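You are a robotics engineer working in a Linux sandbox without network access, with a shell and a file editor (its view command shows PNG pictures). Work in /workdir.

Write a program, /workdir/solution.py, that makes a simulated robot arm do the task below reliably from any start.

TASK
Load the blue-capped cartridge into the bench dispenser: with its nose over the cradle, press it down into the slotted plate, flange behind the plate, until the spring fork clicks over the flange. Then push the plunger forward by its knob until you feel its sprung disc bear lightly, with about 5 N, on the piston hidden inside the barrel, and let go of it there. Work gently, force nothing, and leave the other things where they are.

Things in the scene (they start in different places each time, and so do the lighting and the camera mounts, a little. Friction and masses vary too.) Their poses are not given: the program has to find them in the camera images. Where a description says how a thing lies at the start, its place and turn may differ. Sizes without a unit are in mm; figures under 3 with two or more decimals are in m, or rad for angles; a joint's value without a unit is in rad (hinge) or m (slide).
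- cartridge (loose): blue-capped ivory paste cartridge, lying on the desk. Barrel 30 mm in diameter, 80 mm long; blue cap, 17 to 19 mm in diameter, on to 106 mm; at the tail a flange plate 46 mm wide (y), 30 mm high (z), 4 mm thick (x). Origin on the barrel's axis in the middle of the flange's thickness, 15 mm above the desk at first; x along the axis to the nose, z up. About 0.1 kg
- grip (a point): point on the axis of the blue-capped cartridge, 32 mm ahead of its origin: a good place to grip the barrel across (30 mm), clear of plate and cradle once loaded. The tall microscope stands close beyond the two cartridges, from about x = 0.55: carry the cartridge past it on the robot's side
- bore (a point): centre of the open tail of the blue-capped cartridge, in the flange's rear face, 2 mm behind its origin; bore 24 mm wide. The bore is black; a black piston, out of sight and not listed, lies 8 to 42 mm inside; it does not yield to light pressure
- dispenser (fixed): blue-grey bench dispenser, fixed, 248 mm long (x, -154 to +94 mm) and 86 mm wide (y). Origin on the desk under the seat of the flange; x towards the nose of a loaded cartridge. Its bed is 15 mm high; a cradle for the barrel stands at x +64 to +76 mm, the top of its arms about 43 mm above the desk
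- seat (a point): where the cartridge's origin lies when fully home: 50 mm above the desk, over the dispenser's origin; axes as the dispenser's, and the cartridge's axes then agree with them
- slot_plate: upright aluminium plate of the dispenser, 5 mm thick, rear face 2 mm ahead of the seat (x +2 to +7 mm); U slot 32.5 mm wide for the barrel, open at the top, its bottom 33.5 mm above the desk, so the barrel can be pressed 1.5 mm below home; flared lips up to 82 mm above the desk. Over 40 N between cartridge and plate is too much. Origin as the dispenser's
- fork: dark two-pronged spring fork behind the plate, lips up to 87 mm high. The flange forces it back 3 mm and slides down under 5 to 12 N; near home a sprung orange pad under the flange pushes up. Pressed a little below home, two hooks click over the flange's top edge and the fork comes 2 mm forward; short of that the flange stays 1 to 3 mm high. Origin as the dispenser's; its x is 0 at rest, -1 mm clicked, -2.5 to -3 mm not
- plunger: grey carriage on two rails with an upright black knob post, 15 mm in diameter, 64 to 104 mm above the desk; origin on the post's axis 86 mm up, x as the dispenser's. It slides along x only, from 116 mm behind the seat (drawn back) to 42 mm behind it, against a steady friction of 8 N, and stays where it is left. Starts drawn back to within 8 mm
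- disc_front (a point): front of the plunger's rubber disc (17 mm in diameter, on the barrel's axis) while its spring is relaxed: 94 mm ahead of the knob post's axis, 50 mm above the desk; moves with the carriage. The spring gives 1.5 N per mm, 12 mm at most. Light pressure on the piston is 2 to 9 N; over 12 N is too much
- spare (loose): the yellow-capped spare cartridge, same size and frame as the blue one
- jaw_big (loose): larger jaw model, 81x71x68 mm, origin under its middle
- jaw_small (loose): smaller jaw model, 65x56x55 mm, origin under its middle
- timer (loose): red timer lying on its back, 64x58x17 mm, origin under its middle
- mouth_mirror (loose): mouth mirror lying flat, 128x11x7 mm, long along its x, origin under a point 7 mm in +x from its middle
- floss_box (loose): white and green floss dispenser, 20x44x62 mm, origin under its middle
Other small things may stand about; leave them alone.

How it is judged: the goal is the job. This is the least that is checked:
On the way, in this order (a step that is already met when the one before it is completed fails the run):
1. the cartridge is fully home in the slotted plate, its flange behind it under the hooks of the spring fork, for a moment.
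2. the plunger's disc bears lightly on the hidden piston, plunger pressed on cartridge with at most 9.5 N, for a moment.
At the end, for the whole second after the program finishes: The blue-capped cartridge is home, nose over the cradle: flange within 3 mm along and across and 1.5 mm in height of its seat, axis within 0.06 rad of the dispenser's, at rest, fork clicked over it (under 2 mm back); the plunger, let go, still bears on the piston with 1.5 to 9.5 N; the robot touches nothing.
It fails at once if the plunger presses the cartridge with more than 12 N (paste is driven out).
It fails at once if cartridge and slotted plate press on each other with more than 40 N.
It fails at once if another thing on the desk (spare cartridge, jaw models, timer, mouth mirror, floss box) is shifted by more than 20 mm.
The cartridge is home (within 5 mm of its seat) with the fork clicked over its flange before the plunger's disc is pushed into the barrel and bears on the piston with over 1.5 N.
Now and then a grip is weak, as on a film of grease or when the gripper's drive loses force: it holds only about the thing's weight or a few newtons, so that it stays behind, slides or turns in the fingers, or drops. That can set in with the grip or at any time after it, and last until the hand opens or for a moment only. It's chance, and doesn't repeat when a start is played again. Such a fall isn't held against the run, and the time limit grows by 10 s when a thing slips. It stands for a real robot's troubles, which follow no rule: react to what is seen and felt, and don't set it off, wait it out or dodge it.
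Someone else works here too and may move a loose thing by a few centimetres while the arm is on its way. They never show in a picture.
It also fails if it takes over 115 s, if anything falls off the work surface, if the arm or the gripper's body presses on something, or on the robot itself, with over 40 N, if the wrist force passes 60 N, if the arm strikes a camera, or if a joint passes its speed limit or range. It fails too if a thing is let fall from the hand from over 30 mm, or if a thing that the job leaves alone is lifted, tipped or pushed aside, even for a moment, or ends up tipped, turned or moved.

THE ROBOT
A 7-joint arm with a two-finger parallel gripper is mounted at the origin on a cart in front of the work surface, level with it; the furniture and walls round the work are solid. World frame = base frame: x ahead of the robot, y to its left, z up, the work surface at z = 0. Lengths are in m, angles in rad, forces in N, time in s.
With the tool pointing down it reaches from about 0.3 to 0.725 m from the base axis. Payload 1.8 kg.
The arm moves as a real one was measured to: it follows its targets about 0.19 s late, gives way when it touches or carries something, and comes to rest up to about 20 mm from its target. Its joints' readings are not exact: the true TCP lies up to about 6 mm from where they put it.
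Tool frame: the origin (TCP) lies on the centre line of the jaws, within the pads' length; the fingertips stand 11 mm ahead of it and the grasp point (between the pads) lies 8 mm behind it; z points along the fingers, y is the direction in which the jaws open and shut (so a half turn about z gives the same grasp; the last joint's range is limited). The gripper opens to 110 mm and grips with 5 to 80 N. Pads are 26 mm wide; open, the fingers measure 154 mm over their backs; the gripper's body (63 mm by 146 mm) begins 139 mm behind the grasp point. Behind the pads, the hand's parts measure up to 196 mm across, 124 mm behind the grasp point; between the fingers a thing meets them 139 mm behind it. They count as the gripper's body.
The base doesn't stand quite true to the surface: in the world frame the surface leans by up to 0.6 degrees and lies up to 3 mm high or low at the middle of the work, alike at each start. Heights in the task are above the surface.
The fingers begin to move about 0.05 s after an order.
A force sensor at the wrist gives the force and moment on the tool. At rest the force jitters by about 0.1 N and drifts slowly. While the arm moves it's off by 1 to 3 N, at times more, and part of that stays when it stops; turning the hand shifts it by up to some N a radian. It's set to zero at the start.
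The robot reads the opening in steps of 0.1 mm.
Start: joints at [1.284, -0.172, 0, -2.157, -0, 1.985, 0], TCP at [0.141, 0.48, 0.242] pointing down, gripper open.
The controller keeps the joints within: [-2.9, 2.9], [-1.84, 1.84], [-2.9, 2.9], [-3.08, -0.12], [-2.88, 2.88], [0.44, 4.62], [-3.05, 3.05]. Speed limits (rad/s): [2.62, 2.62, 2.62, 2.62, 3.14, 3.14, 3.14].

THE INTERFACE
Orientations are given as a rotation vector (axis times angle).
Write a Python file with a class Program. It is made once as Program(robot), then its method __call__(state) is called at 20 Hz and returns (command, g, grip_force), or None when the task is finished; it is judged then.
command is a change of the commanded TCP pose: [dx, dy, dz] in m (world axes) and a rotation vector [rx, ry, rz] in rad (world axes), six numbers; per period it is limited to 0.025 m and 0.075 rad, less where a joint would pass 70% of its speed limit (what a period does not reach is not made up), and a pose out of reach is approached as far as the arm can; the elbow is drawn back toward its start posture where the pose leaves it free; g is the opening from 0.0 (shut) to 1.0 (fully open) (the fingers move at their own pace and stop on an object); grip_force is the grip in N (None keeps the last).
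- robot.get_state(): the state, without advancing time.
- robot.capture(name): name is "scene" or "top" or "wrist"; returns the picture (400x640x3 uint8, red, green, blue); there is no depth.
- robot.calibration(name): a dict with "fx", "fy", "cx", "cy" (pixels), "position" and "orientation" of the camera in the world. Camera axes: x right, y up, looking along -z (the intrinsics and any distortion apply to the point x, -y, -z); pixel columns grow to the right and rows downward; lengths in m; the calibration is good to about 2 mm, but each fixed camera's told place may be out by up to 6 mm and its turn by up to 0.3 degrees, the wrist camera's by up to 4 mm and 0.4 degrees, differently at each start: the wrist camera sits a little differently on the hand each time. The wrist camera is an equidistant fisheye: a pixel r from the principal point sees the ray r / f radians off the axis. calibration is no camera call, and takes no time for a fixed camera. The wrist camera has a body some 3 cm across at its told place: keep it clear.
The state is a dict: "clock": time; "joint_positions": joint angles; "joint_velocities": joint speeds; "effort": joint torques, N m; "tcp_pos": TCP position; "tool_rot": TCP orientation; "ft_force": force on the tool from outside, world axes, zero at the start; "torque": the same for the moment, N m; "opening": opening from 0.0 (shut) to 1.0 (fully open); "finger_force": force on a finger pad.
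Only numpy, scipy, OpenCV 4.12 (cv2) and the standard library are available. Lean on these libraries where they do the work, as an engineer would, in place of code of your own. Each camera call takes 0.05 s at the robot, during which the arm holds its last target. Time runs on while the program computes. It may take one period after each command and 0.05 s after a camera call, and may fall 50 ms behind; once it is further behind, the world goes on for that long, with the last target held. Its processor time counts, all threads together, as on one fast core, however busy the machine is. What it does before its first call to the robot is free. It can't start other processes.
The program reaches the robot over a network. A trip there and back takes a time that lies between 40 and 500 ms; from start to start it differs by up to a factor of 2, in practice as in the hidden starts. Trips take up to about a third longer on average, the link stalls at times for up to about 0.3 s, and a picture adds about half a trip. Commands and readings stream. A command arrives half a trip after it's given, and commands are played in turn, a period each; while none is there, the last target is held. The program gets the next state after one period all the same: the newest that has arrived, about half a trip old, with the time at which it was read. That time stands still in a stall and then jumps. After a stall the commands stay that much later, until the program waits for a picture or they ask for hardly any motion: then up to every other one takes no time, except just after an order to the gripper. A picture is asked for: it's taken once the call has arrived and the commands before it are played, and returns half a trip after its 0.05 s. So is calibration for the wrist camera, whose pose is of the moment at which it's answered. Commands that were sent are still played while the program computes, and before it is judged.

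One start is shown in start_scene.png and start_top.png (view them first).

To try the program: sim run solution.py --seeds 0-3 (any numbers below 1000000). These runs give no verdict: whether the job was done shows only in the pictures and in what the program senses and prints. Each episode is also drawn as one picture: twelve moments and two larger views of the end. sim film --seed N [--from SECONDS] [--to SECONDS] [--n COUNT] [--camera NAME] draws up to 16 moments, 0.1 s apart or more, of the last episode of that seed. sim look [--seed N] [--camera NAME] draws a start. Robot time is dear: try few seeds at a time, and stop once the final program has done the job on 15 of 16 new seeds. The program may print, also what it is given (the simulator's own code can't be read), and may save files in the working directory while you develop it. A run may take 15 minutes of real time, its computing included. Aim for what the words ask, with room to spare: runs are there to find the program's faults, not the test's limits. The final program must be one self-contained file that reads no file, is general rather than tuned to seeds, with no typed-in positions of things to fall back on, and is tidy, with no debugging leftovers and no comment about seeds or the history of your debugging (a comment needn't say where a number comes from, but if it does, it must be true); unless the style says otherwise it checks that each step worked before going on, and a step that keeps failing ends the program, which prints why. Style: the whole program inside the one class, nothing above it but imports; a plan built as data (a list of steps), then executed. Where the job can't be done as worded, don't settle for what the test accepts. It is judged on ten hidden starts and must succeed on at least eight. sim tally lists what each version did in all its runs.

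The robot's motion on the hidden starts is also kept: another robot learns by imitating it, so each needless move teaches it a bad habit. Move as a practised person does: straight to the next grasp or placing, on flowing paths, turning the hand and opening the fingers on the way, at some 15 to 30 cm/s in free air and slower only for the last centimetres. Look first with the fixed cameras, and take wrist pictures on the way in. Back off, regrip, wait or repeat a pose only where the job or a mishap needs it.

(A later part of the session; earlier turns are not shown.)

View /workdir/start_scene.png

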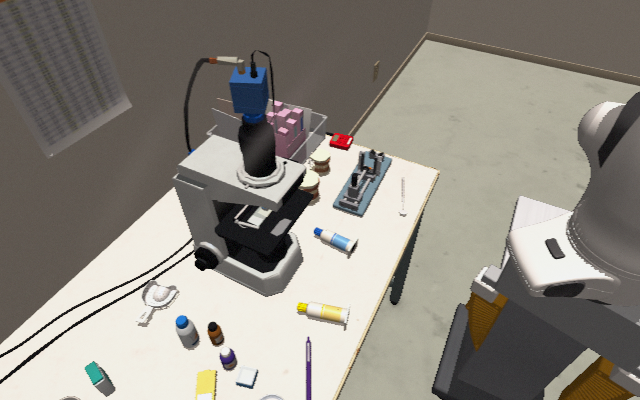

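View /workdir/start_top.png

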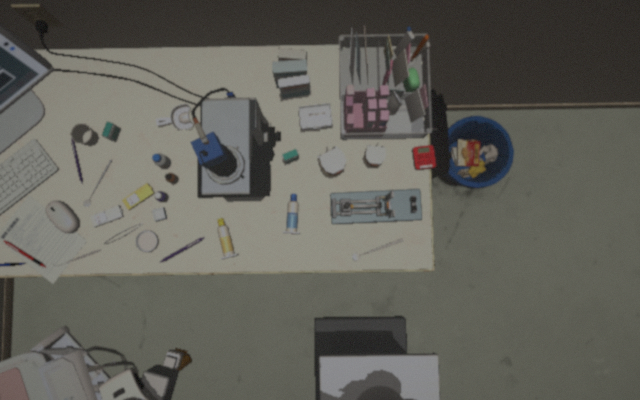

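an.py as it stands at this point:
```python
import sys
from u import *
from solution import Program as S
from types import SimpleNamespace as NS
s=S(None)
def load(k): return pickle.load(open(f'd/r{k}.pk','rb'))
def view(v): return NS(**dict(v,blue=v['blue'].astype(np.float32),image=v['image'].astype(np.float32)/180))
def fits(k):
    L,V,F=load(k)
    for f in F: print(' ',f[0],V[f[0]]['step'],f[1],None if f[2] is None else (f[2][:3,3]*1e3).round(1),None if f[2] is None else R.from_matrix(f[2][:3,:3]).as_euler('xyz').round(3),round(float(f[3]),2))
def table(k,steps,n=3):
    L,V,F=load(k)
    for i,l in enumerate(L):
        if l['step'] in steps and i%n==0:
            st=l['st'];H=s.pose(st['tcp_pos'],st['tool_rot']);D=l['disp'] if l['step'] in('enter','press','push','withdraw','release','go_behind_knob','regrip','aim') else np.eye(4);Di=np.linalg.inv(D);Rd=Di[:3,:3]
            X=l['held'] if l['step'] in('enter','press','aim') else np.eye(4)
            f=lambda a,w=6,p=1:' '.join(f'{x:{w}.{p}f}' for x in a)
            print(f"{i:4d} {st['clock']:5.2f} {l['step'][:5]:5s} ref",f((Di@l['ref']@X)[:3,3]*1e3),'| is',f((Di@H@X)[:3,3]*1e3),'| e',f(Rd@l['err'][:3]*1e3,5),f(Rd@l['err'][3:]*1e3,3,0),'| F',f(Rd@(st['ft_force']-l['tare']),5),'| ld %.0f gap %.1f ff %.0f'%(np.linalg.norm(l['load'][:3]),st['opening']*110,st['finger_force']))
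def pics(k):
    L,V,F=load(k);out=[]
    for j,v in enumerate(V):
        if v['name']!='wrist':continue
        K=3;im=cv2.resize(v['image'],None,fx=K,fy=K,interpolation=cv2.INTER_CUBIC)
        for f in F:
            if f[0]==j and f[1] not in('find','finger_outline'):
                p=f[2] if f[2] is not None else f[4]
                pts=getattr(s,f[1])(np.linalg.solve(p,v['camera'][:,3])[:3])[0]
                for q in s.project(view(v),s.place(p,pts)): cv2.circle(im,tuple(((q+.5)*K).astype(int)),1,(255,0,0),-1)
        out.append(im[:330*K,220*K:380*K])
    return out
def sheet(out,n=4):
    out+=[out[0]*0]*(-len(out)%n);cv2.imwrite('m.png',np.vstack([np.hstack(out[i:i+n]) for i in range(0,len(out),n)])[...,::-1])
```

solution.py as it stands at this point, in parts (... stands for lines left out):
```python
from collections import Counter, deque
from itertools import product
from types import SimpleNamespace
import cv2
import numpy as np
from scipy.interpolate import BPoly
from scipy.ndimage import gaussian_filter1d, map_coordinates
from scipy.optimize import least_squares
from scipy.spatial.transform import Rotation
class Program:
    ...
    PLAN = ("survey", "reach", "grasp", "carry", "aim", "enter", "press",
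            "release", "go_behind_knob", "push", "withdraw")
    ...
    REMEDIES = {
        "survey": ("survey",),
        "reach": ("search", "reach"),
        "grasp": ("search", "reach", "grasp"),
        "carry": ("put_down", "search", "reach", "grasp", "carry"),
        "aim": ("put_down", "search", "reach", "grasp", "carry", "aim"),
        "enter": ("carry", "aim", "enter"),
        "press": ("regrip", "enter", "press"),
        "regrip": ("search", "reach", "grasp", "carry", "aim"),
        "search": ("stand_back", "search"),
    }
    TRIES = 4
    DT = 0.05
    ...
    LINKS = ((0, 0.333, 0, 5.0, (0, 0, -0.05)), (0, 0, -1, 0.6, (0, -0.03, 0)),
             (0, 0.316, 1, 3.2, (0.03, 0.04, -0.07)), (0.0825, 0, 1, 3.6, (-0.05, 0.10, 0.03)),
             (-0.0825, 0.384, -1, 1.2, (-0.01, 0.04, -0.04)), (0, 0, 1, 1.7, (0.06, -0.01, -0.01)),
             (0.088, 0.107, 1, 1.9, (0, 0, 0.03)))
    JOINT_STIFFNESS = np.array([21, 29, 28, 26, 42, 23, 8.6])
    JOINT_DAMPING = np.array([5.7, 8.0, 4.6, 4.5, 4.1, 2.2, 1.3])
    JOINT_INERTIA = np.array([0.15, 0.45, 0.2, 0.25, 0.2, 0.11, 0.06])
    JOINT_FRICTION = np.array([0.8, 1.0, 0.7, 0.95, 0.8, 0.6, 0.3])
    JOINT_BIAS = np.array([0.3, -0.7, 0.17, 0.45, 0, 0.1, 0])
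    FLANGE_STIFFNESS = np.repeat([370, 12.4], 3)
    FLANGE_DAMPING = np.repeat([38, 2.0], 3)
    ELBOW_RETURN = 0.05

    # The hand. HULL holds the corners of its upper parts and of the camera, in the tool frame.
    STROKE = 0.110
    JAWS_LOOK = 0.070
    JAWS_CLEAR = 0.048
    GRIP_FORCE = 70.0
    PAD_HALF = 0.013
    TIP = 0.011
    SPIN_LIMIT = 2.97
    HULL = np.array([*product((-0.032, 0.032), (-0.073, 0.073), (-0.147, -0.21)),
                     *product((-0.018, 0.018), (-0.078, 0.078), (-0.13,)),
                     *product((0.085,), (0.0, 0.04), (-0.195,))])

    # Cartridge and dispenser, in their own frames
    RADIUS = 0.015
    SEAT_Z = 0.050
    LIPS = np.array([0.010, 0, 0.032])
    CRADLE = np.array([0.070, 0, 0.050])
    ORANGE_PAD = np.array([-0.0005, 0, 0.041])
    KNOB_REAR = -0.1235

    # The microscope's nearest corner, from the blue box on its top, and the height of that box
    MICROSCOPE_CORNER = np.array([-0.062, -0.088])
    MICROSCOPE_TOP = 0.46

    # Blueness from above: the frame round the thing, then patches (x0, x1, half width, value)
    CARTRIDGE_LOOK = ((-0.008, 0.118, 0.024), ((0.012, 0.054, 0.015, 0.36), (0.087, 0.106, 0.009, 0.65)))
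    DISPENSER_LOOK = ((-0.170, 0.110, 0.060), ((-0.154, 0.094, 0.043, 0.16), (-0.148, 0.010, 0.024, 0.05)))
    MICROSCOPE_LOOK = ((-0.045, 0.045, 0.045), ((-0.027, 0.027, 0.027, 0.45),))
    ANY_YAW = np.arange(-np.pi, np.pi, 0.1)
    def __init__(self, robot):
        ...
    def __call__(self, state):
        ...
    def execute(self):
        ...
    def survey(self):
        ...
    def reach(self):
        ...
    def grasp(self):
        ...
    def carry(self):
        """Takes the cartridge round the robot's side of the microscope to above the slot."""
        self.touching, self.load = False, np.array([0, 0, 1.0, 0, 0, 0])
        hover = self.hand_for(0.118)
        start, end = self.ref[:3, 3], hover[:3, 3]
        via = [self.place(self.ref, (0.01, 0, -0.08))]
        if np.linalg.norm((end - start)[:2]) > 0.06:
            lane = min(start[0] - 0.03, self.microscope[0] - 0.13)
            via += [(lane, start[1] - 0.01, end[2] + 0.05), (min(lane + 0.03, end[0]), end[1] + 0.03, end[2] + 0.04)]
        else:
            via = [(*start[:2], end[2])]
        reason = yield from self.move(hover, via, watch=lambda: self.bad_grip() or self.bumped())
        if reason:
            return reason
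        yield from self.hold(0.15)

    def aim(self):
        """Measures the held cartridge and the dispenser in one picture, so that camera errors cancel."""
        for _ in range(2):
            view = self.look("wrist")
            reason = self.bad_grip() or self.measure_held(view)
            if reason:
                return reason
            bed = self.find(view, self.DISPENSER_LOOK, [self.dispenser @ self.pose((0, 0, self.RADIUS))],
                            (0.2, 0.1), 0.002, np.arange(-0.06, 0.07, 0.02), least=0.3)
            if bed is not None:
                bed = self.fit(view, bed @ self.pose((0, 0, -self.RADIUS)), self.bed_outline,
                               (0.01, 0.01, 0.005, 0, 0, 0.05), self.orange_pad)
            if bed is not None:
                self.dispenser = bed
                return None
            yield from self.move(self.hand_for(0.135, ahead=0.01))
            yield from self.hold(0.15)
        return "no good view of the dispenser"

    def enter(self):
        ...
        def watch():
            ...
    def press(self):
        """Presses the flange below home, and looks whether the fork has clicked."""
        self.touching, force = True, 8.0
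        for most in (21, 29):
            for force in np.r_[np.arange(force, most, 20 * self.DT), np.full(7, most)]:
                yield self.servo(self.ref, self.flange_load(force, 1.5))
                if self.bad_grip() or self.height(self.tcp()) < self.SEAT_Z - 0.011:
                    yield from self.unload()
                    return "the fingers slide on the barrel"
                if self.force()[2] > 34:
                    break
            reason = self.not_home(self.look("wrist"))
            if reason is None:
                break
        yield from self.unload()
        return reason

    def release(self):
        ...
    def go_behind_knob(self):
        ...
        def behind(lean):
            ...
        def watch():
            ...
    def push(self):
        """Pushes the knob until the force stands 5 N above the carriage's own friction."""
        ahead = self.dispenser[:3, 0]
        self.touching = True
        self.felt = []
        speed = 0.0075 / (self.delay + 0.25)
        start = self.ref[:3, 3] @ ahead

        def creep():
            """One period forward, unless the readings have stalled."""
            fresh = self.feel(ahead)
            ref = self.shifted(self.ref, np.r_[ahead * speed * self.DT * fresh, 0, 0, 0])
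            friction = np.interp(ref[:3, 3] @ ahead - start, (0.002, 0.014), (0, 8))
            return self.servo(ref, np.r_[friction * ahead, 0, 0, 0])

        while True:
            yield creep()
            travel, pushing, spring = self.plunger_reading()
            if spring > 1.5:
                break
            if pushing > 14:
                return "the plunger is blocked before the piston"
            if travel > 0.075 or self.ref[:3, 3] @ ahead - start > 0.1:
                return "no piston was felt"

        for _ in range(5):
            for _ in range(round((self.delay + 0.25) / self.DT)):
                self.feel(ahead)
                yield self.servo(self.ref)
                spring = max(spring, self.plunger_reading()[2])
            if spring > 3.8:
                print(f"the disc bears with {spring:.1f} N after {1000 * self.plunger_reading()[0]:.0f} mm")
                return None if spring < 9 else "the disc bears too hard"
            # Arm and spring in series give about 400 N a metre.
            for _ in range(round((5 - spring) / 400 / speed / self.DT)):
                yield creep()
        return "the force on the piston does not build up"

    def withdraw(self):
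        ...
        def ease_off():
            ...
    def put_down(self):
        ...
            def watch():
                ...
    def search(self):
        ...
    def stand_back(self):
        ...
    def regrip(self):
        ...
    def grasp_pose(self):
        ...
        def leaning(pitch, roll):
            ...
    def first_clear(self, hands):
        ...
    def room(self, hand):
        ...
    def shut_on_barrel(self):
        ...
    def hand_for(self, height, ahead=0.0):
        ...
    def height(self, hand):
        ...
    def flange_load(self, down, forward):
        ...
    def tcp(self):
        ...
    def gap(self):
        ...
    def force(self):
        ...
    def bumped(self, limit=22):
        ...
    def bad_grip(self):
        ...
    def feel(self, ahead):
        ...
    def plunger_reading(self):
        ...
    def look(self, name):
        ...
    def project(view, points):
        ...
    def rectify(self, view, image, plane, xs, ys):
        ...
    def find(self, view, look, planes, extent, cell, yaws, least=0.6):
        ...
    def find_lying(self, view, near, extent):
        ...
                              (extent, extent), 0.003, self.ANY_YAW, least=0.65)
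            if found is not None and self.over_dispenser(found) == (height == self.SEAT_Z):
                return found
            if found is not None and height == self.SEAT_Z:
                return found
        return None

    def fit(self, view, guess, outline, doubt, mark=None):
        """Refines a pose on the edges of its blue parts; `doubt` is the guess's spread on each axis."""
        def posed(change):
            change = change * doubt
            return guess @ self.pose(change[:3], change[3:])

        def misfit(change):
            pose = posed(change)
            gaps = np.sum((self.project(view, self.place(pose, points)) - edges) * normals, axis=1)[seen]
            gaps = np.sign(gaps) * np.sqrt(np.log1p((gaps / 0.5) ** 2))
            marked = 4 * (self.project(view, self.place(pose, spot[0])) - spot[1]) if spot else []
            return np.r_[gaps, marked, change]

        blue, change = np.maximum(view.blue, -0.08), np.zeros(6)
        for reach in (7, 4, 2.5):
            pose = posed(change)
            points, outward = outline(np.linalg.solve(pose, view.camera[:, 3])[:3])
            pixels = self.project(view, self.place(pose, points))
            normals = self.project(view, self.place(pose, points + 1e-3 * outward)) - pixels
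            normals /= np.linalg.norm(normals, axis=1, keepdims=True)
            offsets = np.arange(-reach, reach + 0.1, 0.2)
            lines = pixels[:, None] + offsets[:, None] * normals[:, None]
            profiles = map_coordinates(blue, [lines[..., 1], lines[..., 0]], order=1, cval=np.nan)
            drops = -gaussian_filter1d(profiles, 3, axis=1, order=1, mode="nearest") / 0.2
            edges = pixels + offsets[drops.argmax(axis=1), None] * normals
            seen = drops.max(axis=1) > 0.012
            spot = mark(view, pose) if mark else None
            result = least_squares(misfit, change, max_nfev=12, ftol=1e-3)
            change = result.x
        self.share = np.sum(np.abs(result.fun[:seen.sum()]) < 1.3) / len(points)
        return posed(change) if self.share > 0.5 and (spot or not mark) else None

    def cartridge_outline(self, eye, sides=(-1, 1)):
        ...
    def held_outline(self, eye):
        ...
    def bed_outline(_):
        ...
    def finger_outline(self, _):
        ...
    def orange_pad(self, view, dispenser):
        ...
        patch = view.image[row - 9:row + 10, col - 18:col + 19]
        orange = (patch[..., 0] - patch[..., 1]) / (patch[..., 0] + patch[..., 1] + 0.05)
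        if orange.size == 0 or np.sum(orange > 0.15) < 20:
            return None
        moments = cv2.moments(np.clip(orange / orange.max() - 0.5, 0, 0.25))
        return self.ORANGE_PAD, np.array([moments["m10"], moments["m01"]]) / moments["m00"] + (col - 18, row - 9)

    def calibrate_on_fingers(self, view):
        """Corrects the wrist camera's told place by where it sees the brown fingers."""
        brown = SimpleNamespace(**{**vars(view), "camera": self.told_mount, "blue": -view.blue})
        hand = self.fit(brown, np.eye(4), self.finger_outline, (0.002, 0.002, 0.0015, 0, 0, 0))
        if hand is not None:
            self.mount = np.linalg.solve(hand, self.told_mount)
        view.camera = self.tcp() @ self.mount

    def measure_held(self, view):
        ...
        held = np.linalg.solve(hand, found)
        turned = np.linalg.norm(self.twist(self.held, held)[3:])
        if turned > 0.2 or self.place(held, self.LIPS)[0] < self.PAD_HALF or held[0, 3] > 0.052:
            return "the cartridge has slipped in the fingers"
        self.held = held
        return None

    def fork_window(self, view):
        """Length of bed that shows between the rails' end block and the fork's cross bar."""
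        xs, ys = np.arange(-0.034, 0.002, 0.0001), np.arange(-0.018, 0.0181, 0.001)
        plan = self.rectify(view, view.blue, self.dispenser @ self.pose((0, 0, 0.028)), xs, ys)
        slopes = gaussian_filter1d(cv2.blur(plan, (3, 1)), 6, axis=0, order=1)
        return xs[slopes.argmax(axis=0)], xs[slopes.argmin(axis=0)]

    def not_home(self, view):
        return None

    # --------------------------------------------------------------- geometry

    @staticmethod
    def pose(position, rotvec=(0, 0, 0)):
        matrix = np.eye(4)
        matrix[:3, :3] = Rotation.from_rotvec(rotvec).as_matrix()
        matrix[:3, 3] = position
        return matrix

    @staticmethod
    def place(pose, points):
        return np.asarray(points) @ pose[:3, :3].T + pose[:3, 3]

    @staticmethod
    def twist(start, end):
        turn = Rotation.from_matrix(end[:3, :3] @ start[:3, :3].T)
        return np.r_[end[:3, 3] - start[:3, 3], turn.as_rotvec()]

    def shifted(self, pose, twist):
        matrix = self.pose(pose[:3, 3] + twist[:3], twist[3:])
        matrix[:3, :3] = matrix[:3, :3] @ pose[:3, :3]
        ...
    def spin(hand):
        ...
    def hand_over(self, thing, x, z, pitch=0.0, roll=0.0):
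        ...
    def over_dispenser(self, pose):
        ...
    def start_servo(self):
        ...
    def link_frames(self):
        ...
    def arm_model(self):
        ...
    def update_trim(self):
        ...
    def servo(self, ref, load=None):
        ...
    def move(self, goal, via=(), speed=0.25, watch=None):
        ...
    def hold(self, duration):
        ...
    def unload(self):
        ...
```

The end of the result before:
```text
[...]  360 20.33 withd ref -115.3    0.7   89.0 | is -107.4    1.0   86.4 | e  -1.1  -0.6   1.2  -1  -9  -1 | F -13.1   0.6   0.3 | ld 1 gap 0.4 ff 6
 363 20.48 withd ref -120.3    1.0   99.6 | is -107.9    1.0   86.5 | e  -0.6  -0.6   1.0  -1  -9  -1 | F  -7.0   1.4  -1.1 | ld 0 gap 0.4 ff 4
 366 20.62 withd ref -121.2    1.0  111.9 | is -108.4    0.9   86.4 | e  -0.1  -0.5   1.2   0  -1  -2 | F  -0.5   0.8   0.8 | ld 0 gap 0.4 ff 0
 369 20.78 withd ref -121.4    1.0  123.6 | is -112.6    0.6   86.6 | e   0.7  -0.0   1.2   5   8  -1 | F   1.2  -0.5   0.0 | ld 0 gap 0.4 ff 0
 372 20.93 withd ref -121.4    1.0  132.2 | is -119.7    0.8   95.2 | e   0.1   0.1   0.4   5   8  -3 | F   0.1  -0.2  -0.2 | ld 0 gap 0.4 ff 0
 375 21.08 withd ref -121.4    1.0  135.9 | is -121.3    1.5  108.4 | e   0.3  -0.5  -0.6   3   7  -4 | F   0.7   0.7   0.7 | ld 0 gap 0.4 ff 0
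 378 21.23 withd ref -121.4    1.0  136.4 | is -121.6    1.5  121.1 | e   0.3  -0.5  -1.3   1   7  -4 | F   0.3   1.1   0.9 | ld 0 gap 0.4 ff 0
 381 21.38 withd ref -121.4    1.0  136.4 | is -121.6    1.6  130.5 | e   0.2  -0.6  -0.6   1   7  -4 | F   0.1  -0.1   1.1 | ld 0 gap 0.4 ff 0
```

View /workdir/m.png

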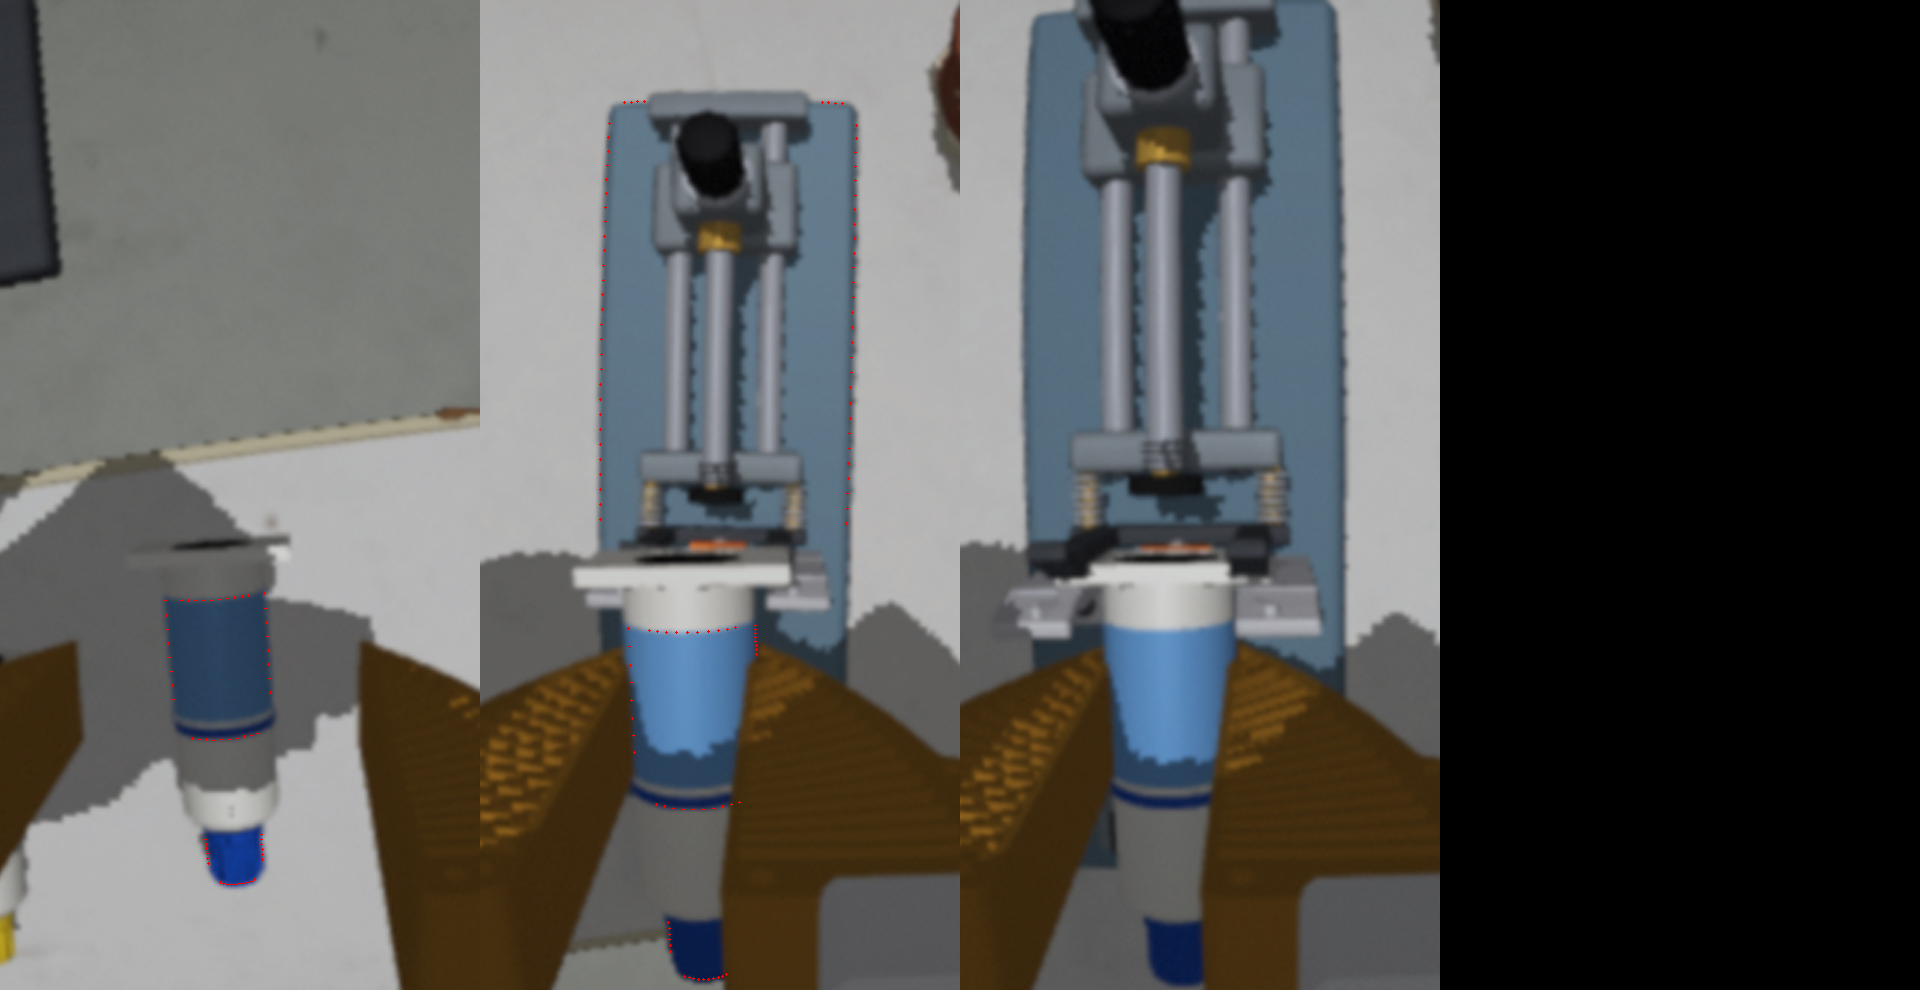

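```bash
cd /workdir; cat > t2.py <<'E'
from an import *
from scipy.ndimage import gaussian_filter1d
_,P=pickle.load(open('d/ex1.pk','rb'));vs=[]
ex={2:[.5185,-.0146,-.0036,-1.825],3:[.5185,-.0127,-.0012,-1.8227],5:[.518,-.0141,-.0031,-1.8232],6:[.5181,-.0124,-.0001,-1.8226],7:[.5181,-.0128,-.0002,-1.8225]}
for i,p in ex.items():
    c,im,st,_=P[i];f=im/np.array([206,201,192],np.float32);vs.append((i,NS(lens=c,fisheye=1,camera=s.pose(c['position'],c['orientation']),image=f,blue=(f[...,2]-f[...,0])/(f[...,2]+f[...,0]+.1)),s.pose(p[:3],(0,0,p[3]))))
L,V,F=load(1);vs+=[('r1 %d'%j,view(V[j]),L[-1]['disp']) for j in (2,3)]
L,V,F=load(0);vs+=[('r0 %d'%j,view(V[j]),L[-1]['disp']@s.pose((.005*(j>2),0,0))) for j in (2,3,4,5)]
xs=np.arange(-.04,.0,.0001)
for n,v,D in vs:
    def prof(ys): return gaussian_filter1d(s.rectify(v,v.blue,D@s.pose((0,0,.028)),xs,np.array(ys)*1e-3).mean(1),5,order=1)
    r=[]
    for sg in (1,-1):
        a=prof(sg*np.arange(20,24));b=prof(sg*np.arange(12,16));m=xs<-.022;k=xs>-.016
        r+=[xs[m][a[m].argmin()],xs[~k][b[~k].argmax()],xs[k][b[k].argmin()]]
    print(n,(np.linalg.solve(D,v.camera[:,3])[:3]*1e3).round(),np.array(r)*1e3,'win',(r[2]-r[1])*1e3,(r[5]-r[4])*1e3)
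E
python3 t2.py
```

```text
2 [-39.  13. 382.] [-30.8 -19.3  -5.1 -30.8 -19.6  -4.8] win 14.200000000000406 14.800000000000423
3 [-38.  20. 318.] [-31.2 -20.   -5.7 -22.1 -19.8  -5.6] win 14.30000000000041 14.200000000000406
5 [ 27.  28. 338.] [-23.2 -21.4  -7.6 -22.5 -20.7  -6.5] win 13.800000000000395 14.200000000000406
6 [-167.   16.  338.] [-33.8 -17.5  -6.5 -33.8 -17.9  -7.1] win 11.000000000000314 10.80000000000031
7 [-105.   26.  335.] [-32.3 -19.6  -6.6 -32.4 -19.6  -6.4] win 13.000000000000373 13.200000000000378
r1 2 [-42.  18. 333.] [-29.9 -18.5  -4.  -29.7 -18.2  -4.2] win 14.500000000000416 14.000000000000401
r1 3 [-32.  21. 264.] [-22.1 -20.1  -7.  -31.4 -16.1  -6.9] win 13.100000000000374 9.200000000000264
r0 2 [-38.  15. 328.] [-30.7 -19.4  -5.5 -30.7 -19.5  -5.3] win 13.900000000000398 14.200000000000406
r0 3 [-36.  19. 261.] [-22.1 -21.4 -13.5 -32.5 -22.   -6.9] win 7.900000000000226 15.100000000000433
r0 4 [-33.  22. 264.] [-30.6 -19.4 -10.5 -30.7 -19.7  -4.1] win 8.900000000000254 15.600000000000447
r0 5 [-38.  22. 265.] [-23.8 -22.2 -11.1 -33.5 -17.3  -4.3] win 11.100000000000318 13.000000000000373
```

```bash
cd /workdir; python3 - <<'E'
s=open('solution.py').read()
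a=s.index('    def fit(self');b=s.index('    def calibrate_on_fingers')
s=s[:a]+'''    def fit(self, view, guess, outline, doubt):
        """Refines a pose on the edges of its blue parts; None if too few of them are there.

        `outline` gives, for a place of the eye, the edges as (points, direction away from the blue).
        `doubt` is how far the guess may be out on each of its six axes.
        """
        def posed(change):
            change = change * doubt
            return guess @ self.pose(change[:3], change[3:])

        def misfit(change):
            gaps = np.sum((self.project(view, self.place(posed(change), points)) - found) * normals, axis=1)
            return np.r_[seen * np.sign(gaps) * np.sqrt(np.log1p((gaps / 0.5) ** 2)), change]

        blue, change = np.maximum(view.blue, -0.08), np.zeros(6)
        for reach in (7, 4, 2.5):
            pose = posed(change)
            edges = outline(np.linalg.solve(pose, view.camera[:, 3])[:3])
            points = np.vstack([line for line, _ in edges])
            outward = np.vstack([np.broadcast_to(away, line.shape) for line, away in edges])
            tangents = np.vstack([np.gradient(line, axis=0) for line, _ in edges])
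            pixels, along, outside = (self.project(view, self.place(pose, points + shift))
                                      for shift in (0, 0.1 * tangents, 1e-4 * outward))
            normals = (along - pixels)[:, ::-1] * (1, -1)
            normals *= np.sum(normals * (outside - pixels), axis=1, keepdims=True)
            normals /= np.linalg.norm(normals, axis=1, keepdims=True)

            offsets = np.arange(-reach, reach + 0.1, 0.2)
            lines = pixels[:, None] + offsets[:, None] * normals[:, None]
            profiles = map_coordinates(blue, [lines[..., 1], lines[..., 0]], order=1, cval=np.nan)
            drops = -gaussian_filter1d(profiles, 3, axis=1, order=1, mode="nearest") / 0.2
            found = pixels + offsets[drops.argmax(axis=1), None] * normals
            seen = drops.max(axis=1) > 0.01
            result = least_squares(misfit, change, max_nfev=12, ftol=1e-3)
            change = result.x
        good, crosswise = seen & (np.abs(result.fun[:-6]) < 1.4), outward[:, 0] != 0
        self.share = min(good[crosswise].mean(), good[~crosswise].mean())
        return posed(change) if self.share > 0.45 else None

    def cartridge_outline(self, eye, clear_sides=(-1, 1)):
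        """The edges of the label and the cap."""
        along = np.array([1.0, 0, 0])
        up = eye * (0, 1, 1) / np.hypot(*eye[1:])
        side = np.cross(up, along)
        angles = np.linspace(-0.7, 0.7, 10)[:, None]
        arc = np.cos(angles) * up + np.sin(angles) * side
        edges = [(0.012 * along + self.RADIUS * arc, -along), (0.054 * along + self.RADIUS * arc, along),
                 (0.106 * along + 0.0085 * arc, along)]
        for sign in (-1, 1):
            label = np.linspace(0.014, 0.045 if sign in clear_sides else 0.021, 8)[:, None]
            edges.append((label * along + sign * self.RADIUS * side, sign * side))
        for sign in clear_sides:
            edges.append((np.linspace(0.093, 0.102, 6)[:, None] * along + sign * 0.009 * side, sign * side))
        return edges

    def held_outline(self, eye):
        """The same, less the side that the finger nearer the camera hides."""
        return self.cartridge_outline(eye, clear_sides=(-1,))

    def bed_outline(self, _):
        """The bed's rim, and where the rails' end block and the fork at rest cut across it."""
        def across(edge, y0, y1, away):
            return np.linspace(edge + (0, y0, 0), edge + (0, y1, 0), 5), (away, 0, 0)

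        edges = []
        for sign in (-1, 1):
            edges += [(np.linspace((-0.146, sign * 0.0427, 0.0135), (-0.005, sign * 0.0427, 0.0135), 28), (0, sign, 0)),
                      across(self.BED_REAR, sign * 0.031, sign * 0.038, -1),
                      across(self.BLOCK_REAR, sign * 0.020, sign * 0.023, 1),
                      across(self.BLOCK_FRONT, sign * 0.012, sign * 0.017, -1),
                      across(self.FORK_REAR, sign * 0.011, sign * 0.015, 1)]
        return edges

    def finger_outline(self, _):
        """The tip and the far edge of each finger's pad."""
        edges = []
        for sign in (-1, 1):
            y = sign * self.gap() / 2
            edges += [(np.linspace((-0.01, y, self.TIP), (0.01, y, self.TIP), 8), (0, -sign, 0)),
                      (np.linspace((-self.PAD_HALF, y, -0.06), (-self.PAD_HALF, y, 0.004), 12), (-1, -sign, 0))]
        return edges

'''+s[b:]
a=s.index('    def fork_window');b=s.index('    # --------------------------------------------------------------- geometry')
s=s[:a]+'''    def not_home(self, view):
        """Gauges the fork and the flange against the rails' end block; None if the fork has clicked."""
        eye = np.linalg.solve(self.dispenser, view.camera[:, 3])
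        ys = np.copysign(np.arange(0.011, 0.0161, 0.001), eye[1])
        xs = np.arange(-0.007, 0.007, 0.00005)

        def shift(edge, polarity, around=0.0):
            strip = self.rectify(view, view.blue, self.dispenser @ self.pose(edge), xs + around, ys).mean(axis=1)
            return around + xs[np.argmax(polarity * gaussian_filter1d(strip, 14, order=1))]

        block = shift(self.BLOCK_FRONT, 1)
        setback = block - shift(self.FORK_REAR, -1, block - 0.004)
        cartridge = self.fit(view, self.tcp() @ self.held, self.held_outline, (0.003, 0.002, 0.002, 0, 0.03, 0.005))
        print(f"fork {1000 * setback:.1f} mm back")
        if cartridge is None or abs(np.linalg.solve(self.dispenser, cartridge)[0, 3] - block) > 0.004:
            return "the flange is not at its seat"
        return None if setback < 0.0021 else "the fork has not clicked"

'''+s[b:]
s=s.replace('''    ORANGE_PAD = np.array([-0.0005, 0, 0.041])
''','''    BED_REAR = np.array([-0.153, 0, 0.0135])
    BLOCK_REAR = np.array([-0.0298, 0, 0.021])
    BLOCK_FRONT = np.array([-0.0187, 0, 0.029])
    FORK_REAR = np.array([-0.0043, 0, 0.025])
''').replace('''self.bed_outline,
                               (0.01, 0.01, 0.005, 0, 0, 0.05), self.orange_pad)''','''self.bed_outline,
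                               (0.01, 0.01, 0.005, 0, 0, 0.05))''')
s=s.replace("hover = self.hand_for(0.118)","hover = self.hand_for(0.12, ahead=0.005)")
s=s.replace("for most in (21, 29)","for most in (18, 28)")
s=s.replace("speed = 0.0075 / (self.delay + 0.25)","speed = 0.01 / (self.delay + 0.25)")
s=s.replace('''        for _ in range(5):
            for _ in range(round((self.delay + 0.25)''','''        # The commands already sent are still to take effect.
        distance = (5 - 0.8) / self.PUSH_RATE - speed * (self.delay + 0.1)
        for _ in range(5):
            for _ in range(round(distance / speed / self.DT)):
                yield creep()
                spring = max(spring, self.plunger_reading()[2])
                if spring > 5:
                    break
            for _ in range(round((self.delay + 0.25)''').replace('''            # Arm and spring in series give about 400 N a metre.
            for _ in range(round((5 - spring) / 400 / speed / self.DT)):
                yield creep()
''','''            distance = (5 - spring) / self.PUSH_RATE
''').replace("    ELBOW_RETURN = 0.05\n","    ELBOW_RETURN = 0.05\n    PUSH_RATE = 380.0  # N on the piston per m of command: the arm and the disc's spring in series\n")
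s=s.replace("[-0.062, -0.088]","[-0.066, -0.092]")
s=s.replace("(lane, start[1] - 0.01, end[2] + 0.05), (min(lane + 0.03, end[0]), end[1] + 0.03, end[2] + 0.04)","(lane, start[1] - 0.01, end[2] + 0.07), (min(lane + 0.03, end[0]), end[1] + 0.03, end[2] + 0.04)")
open('solution.py','w').write(s)
a=open('an.py').read()
a=a.replace("pts=getattr(s,f[1])(np.linalg.solve(p,v['camera'][:,3])[:3])[0]","pts=np.vstack([e[0] for e in getattr(s,f[1])(np.linalg.solve(p,v['camera'][:,3])[:3])])")
open('an.py','w').write(a)
E
cat > t3.py <<'E'
from an import *
for k in (0,1):
    L,V,F=load(k);s.state=V[1]['st'];v=view(V[1]);s.told_mount=s.mount=np.linalg.solve(s.tcp(),v.camera);s.calibrate_on_fingers(v);print(s.share,s.mount[:3,3],s.told_mount[:3,3])
    s.dispenser=L[-1]['disp'];s.held=L[-1]['held'];d=s.fit(view(V[2]),s.dispenser,s.bed_outline,(.01,.01,.005,0,0,.05));print(s.share,np.linalg.solve(s.dispenser,d)[:3,3])
    for j in ((3,4,5) if k==0 else (3,)):
        s.state=V[j]['st'];print(s.not_home(view(V[j])),s.share)
E
python3 t3.py;  OMP_NUM_THREADS=1 python3 t1.py | cut -c1-200 | awk '{print $1,$(NF-15),$(NF-14),$(NF-13),$(NF-12),$(NF-11),$(NF-10)}' | tr '\n' ';'
```

```text
1.0 [ 0.0678  0.0212 -0.2048] [ 0.0665  0.0227 -0.2094]
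1.0 [-0.0008  0.0001  0.0011]
fork 6.1 mm back
the fork has not clicked 0.8636363636363636
fork 5.2 mm back
the fork has not clicked 0.8636363636363636
fork 2.8 mm back
the fork has not clicked 0.6363636363636364
1.0 [ 0.0678  0.0212 -0.2049] [ 0.0665  0.0227 -0.2094]
1.0 [0.0002 0.0006 0.0028]
fork 0.9 mm back
None 0.9090909090909091
awk: cmd. line:1: (FILENAME=- FNR=1) fatal: attempt to access field -12
```

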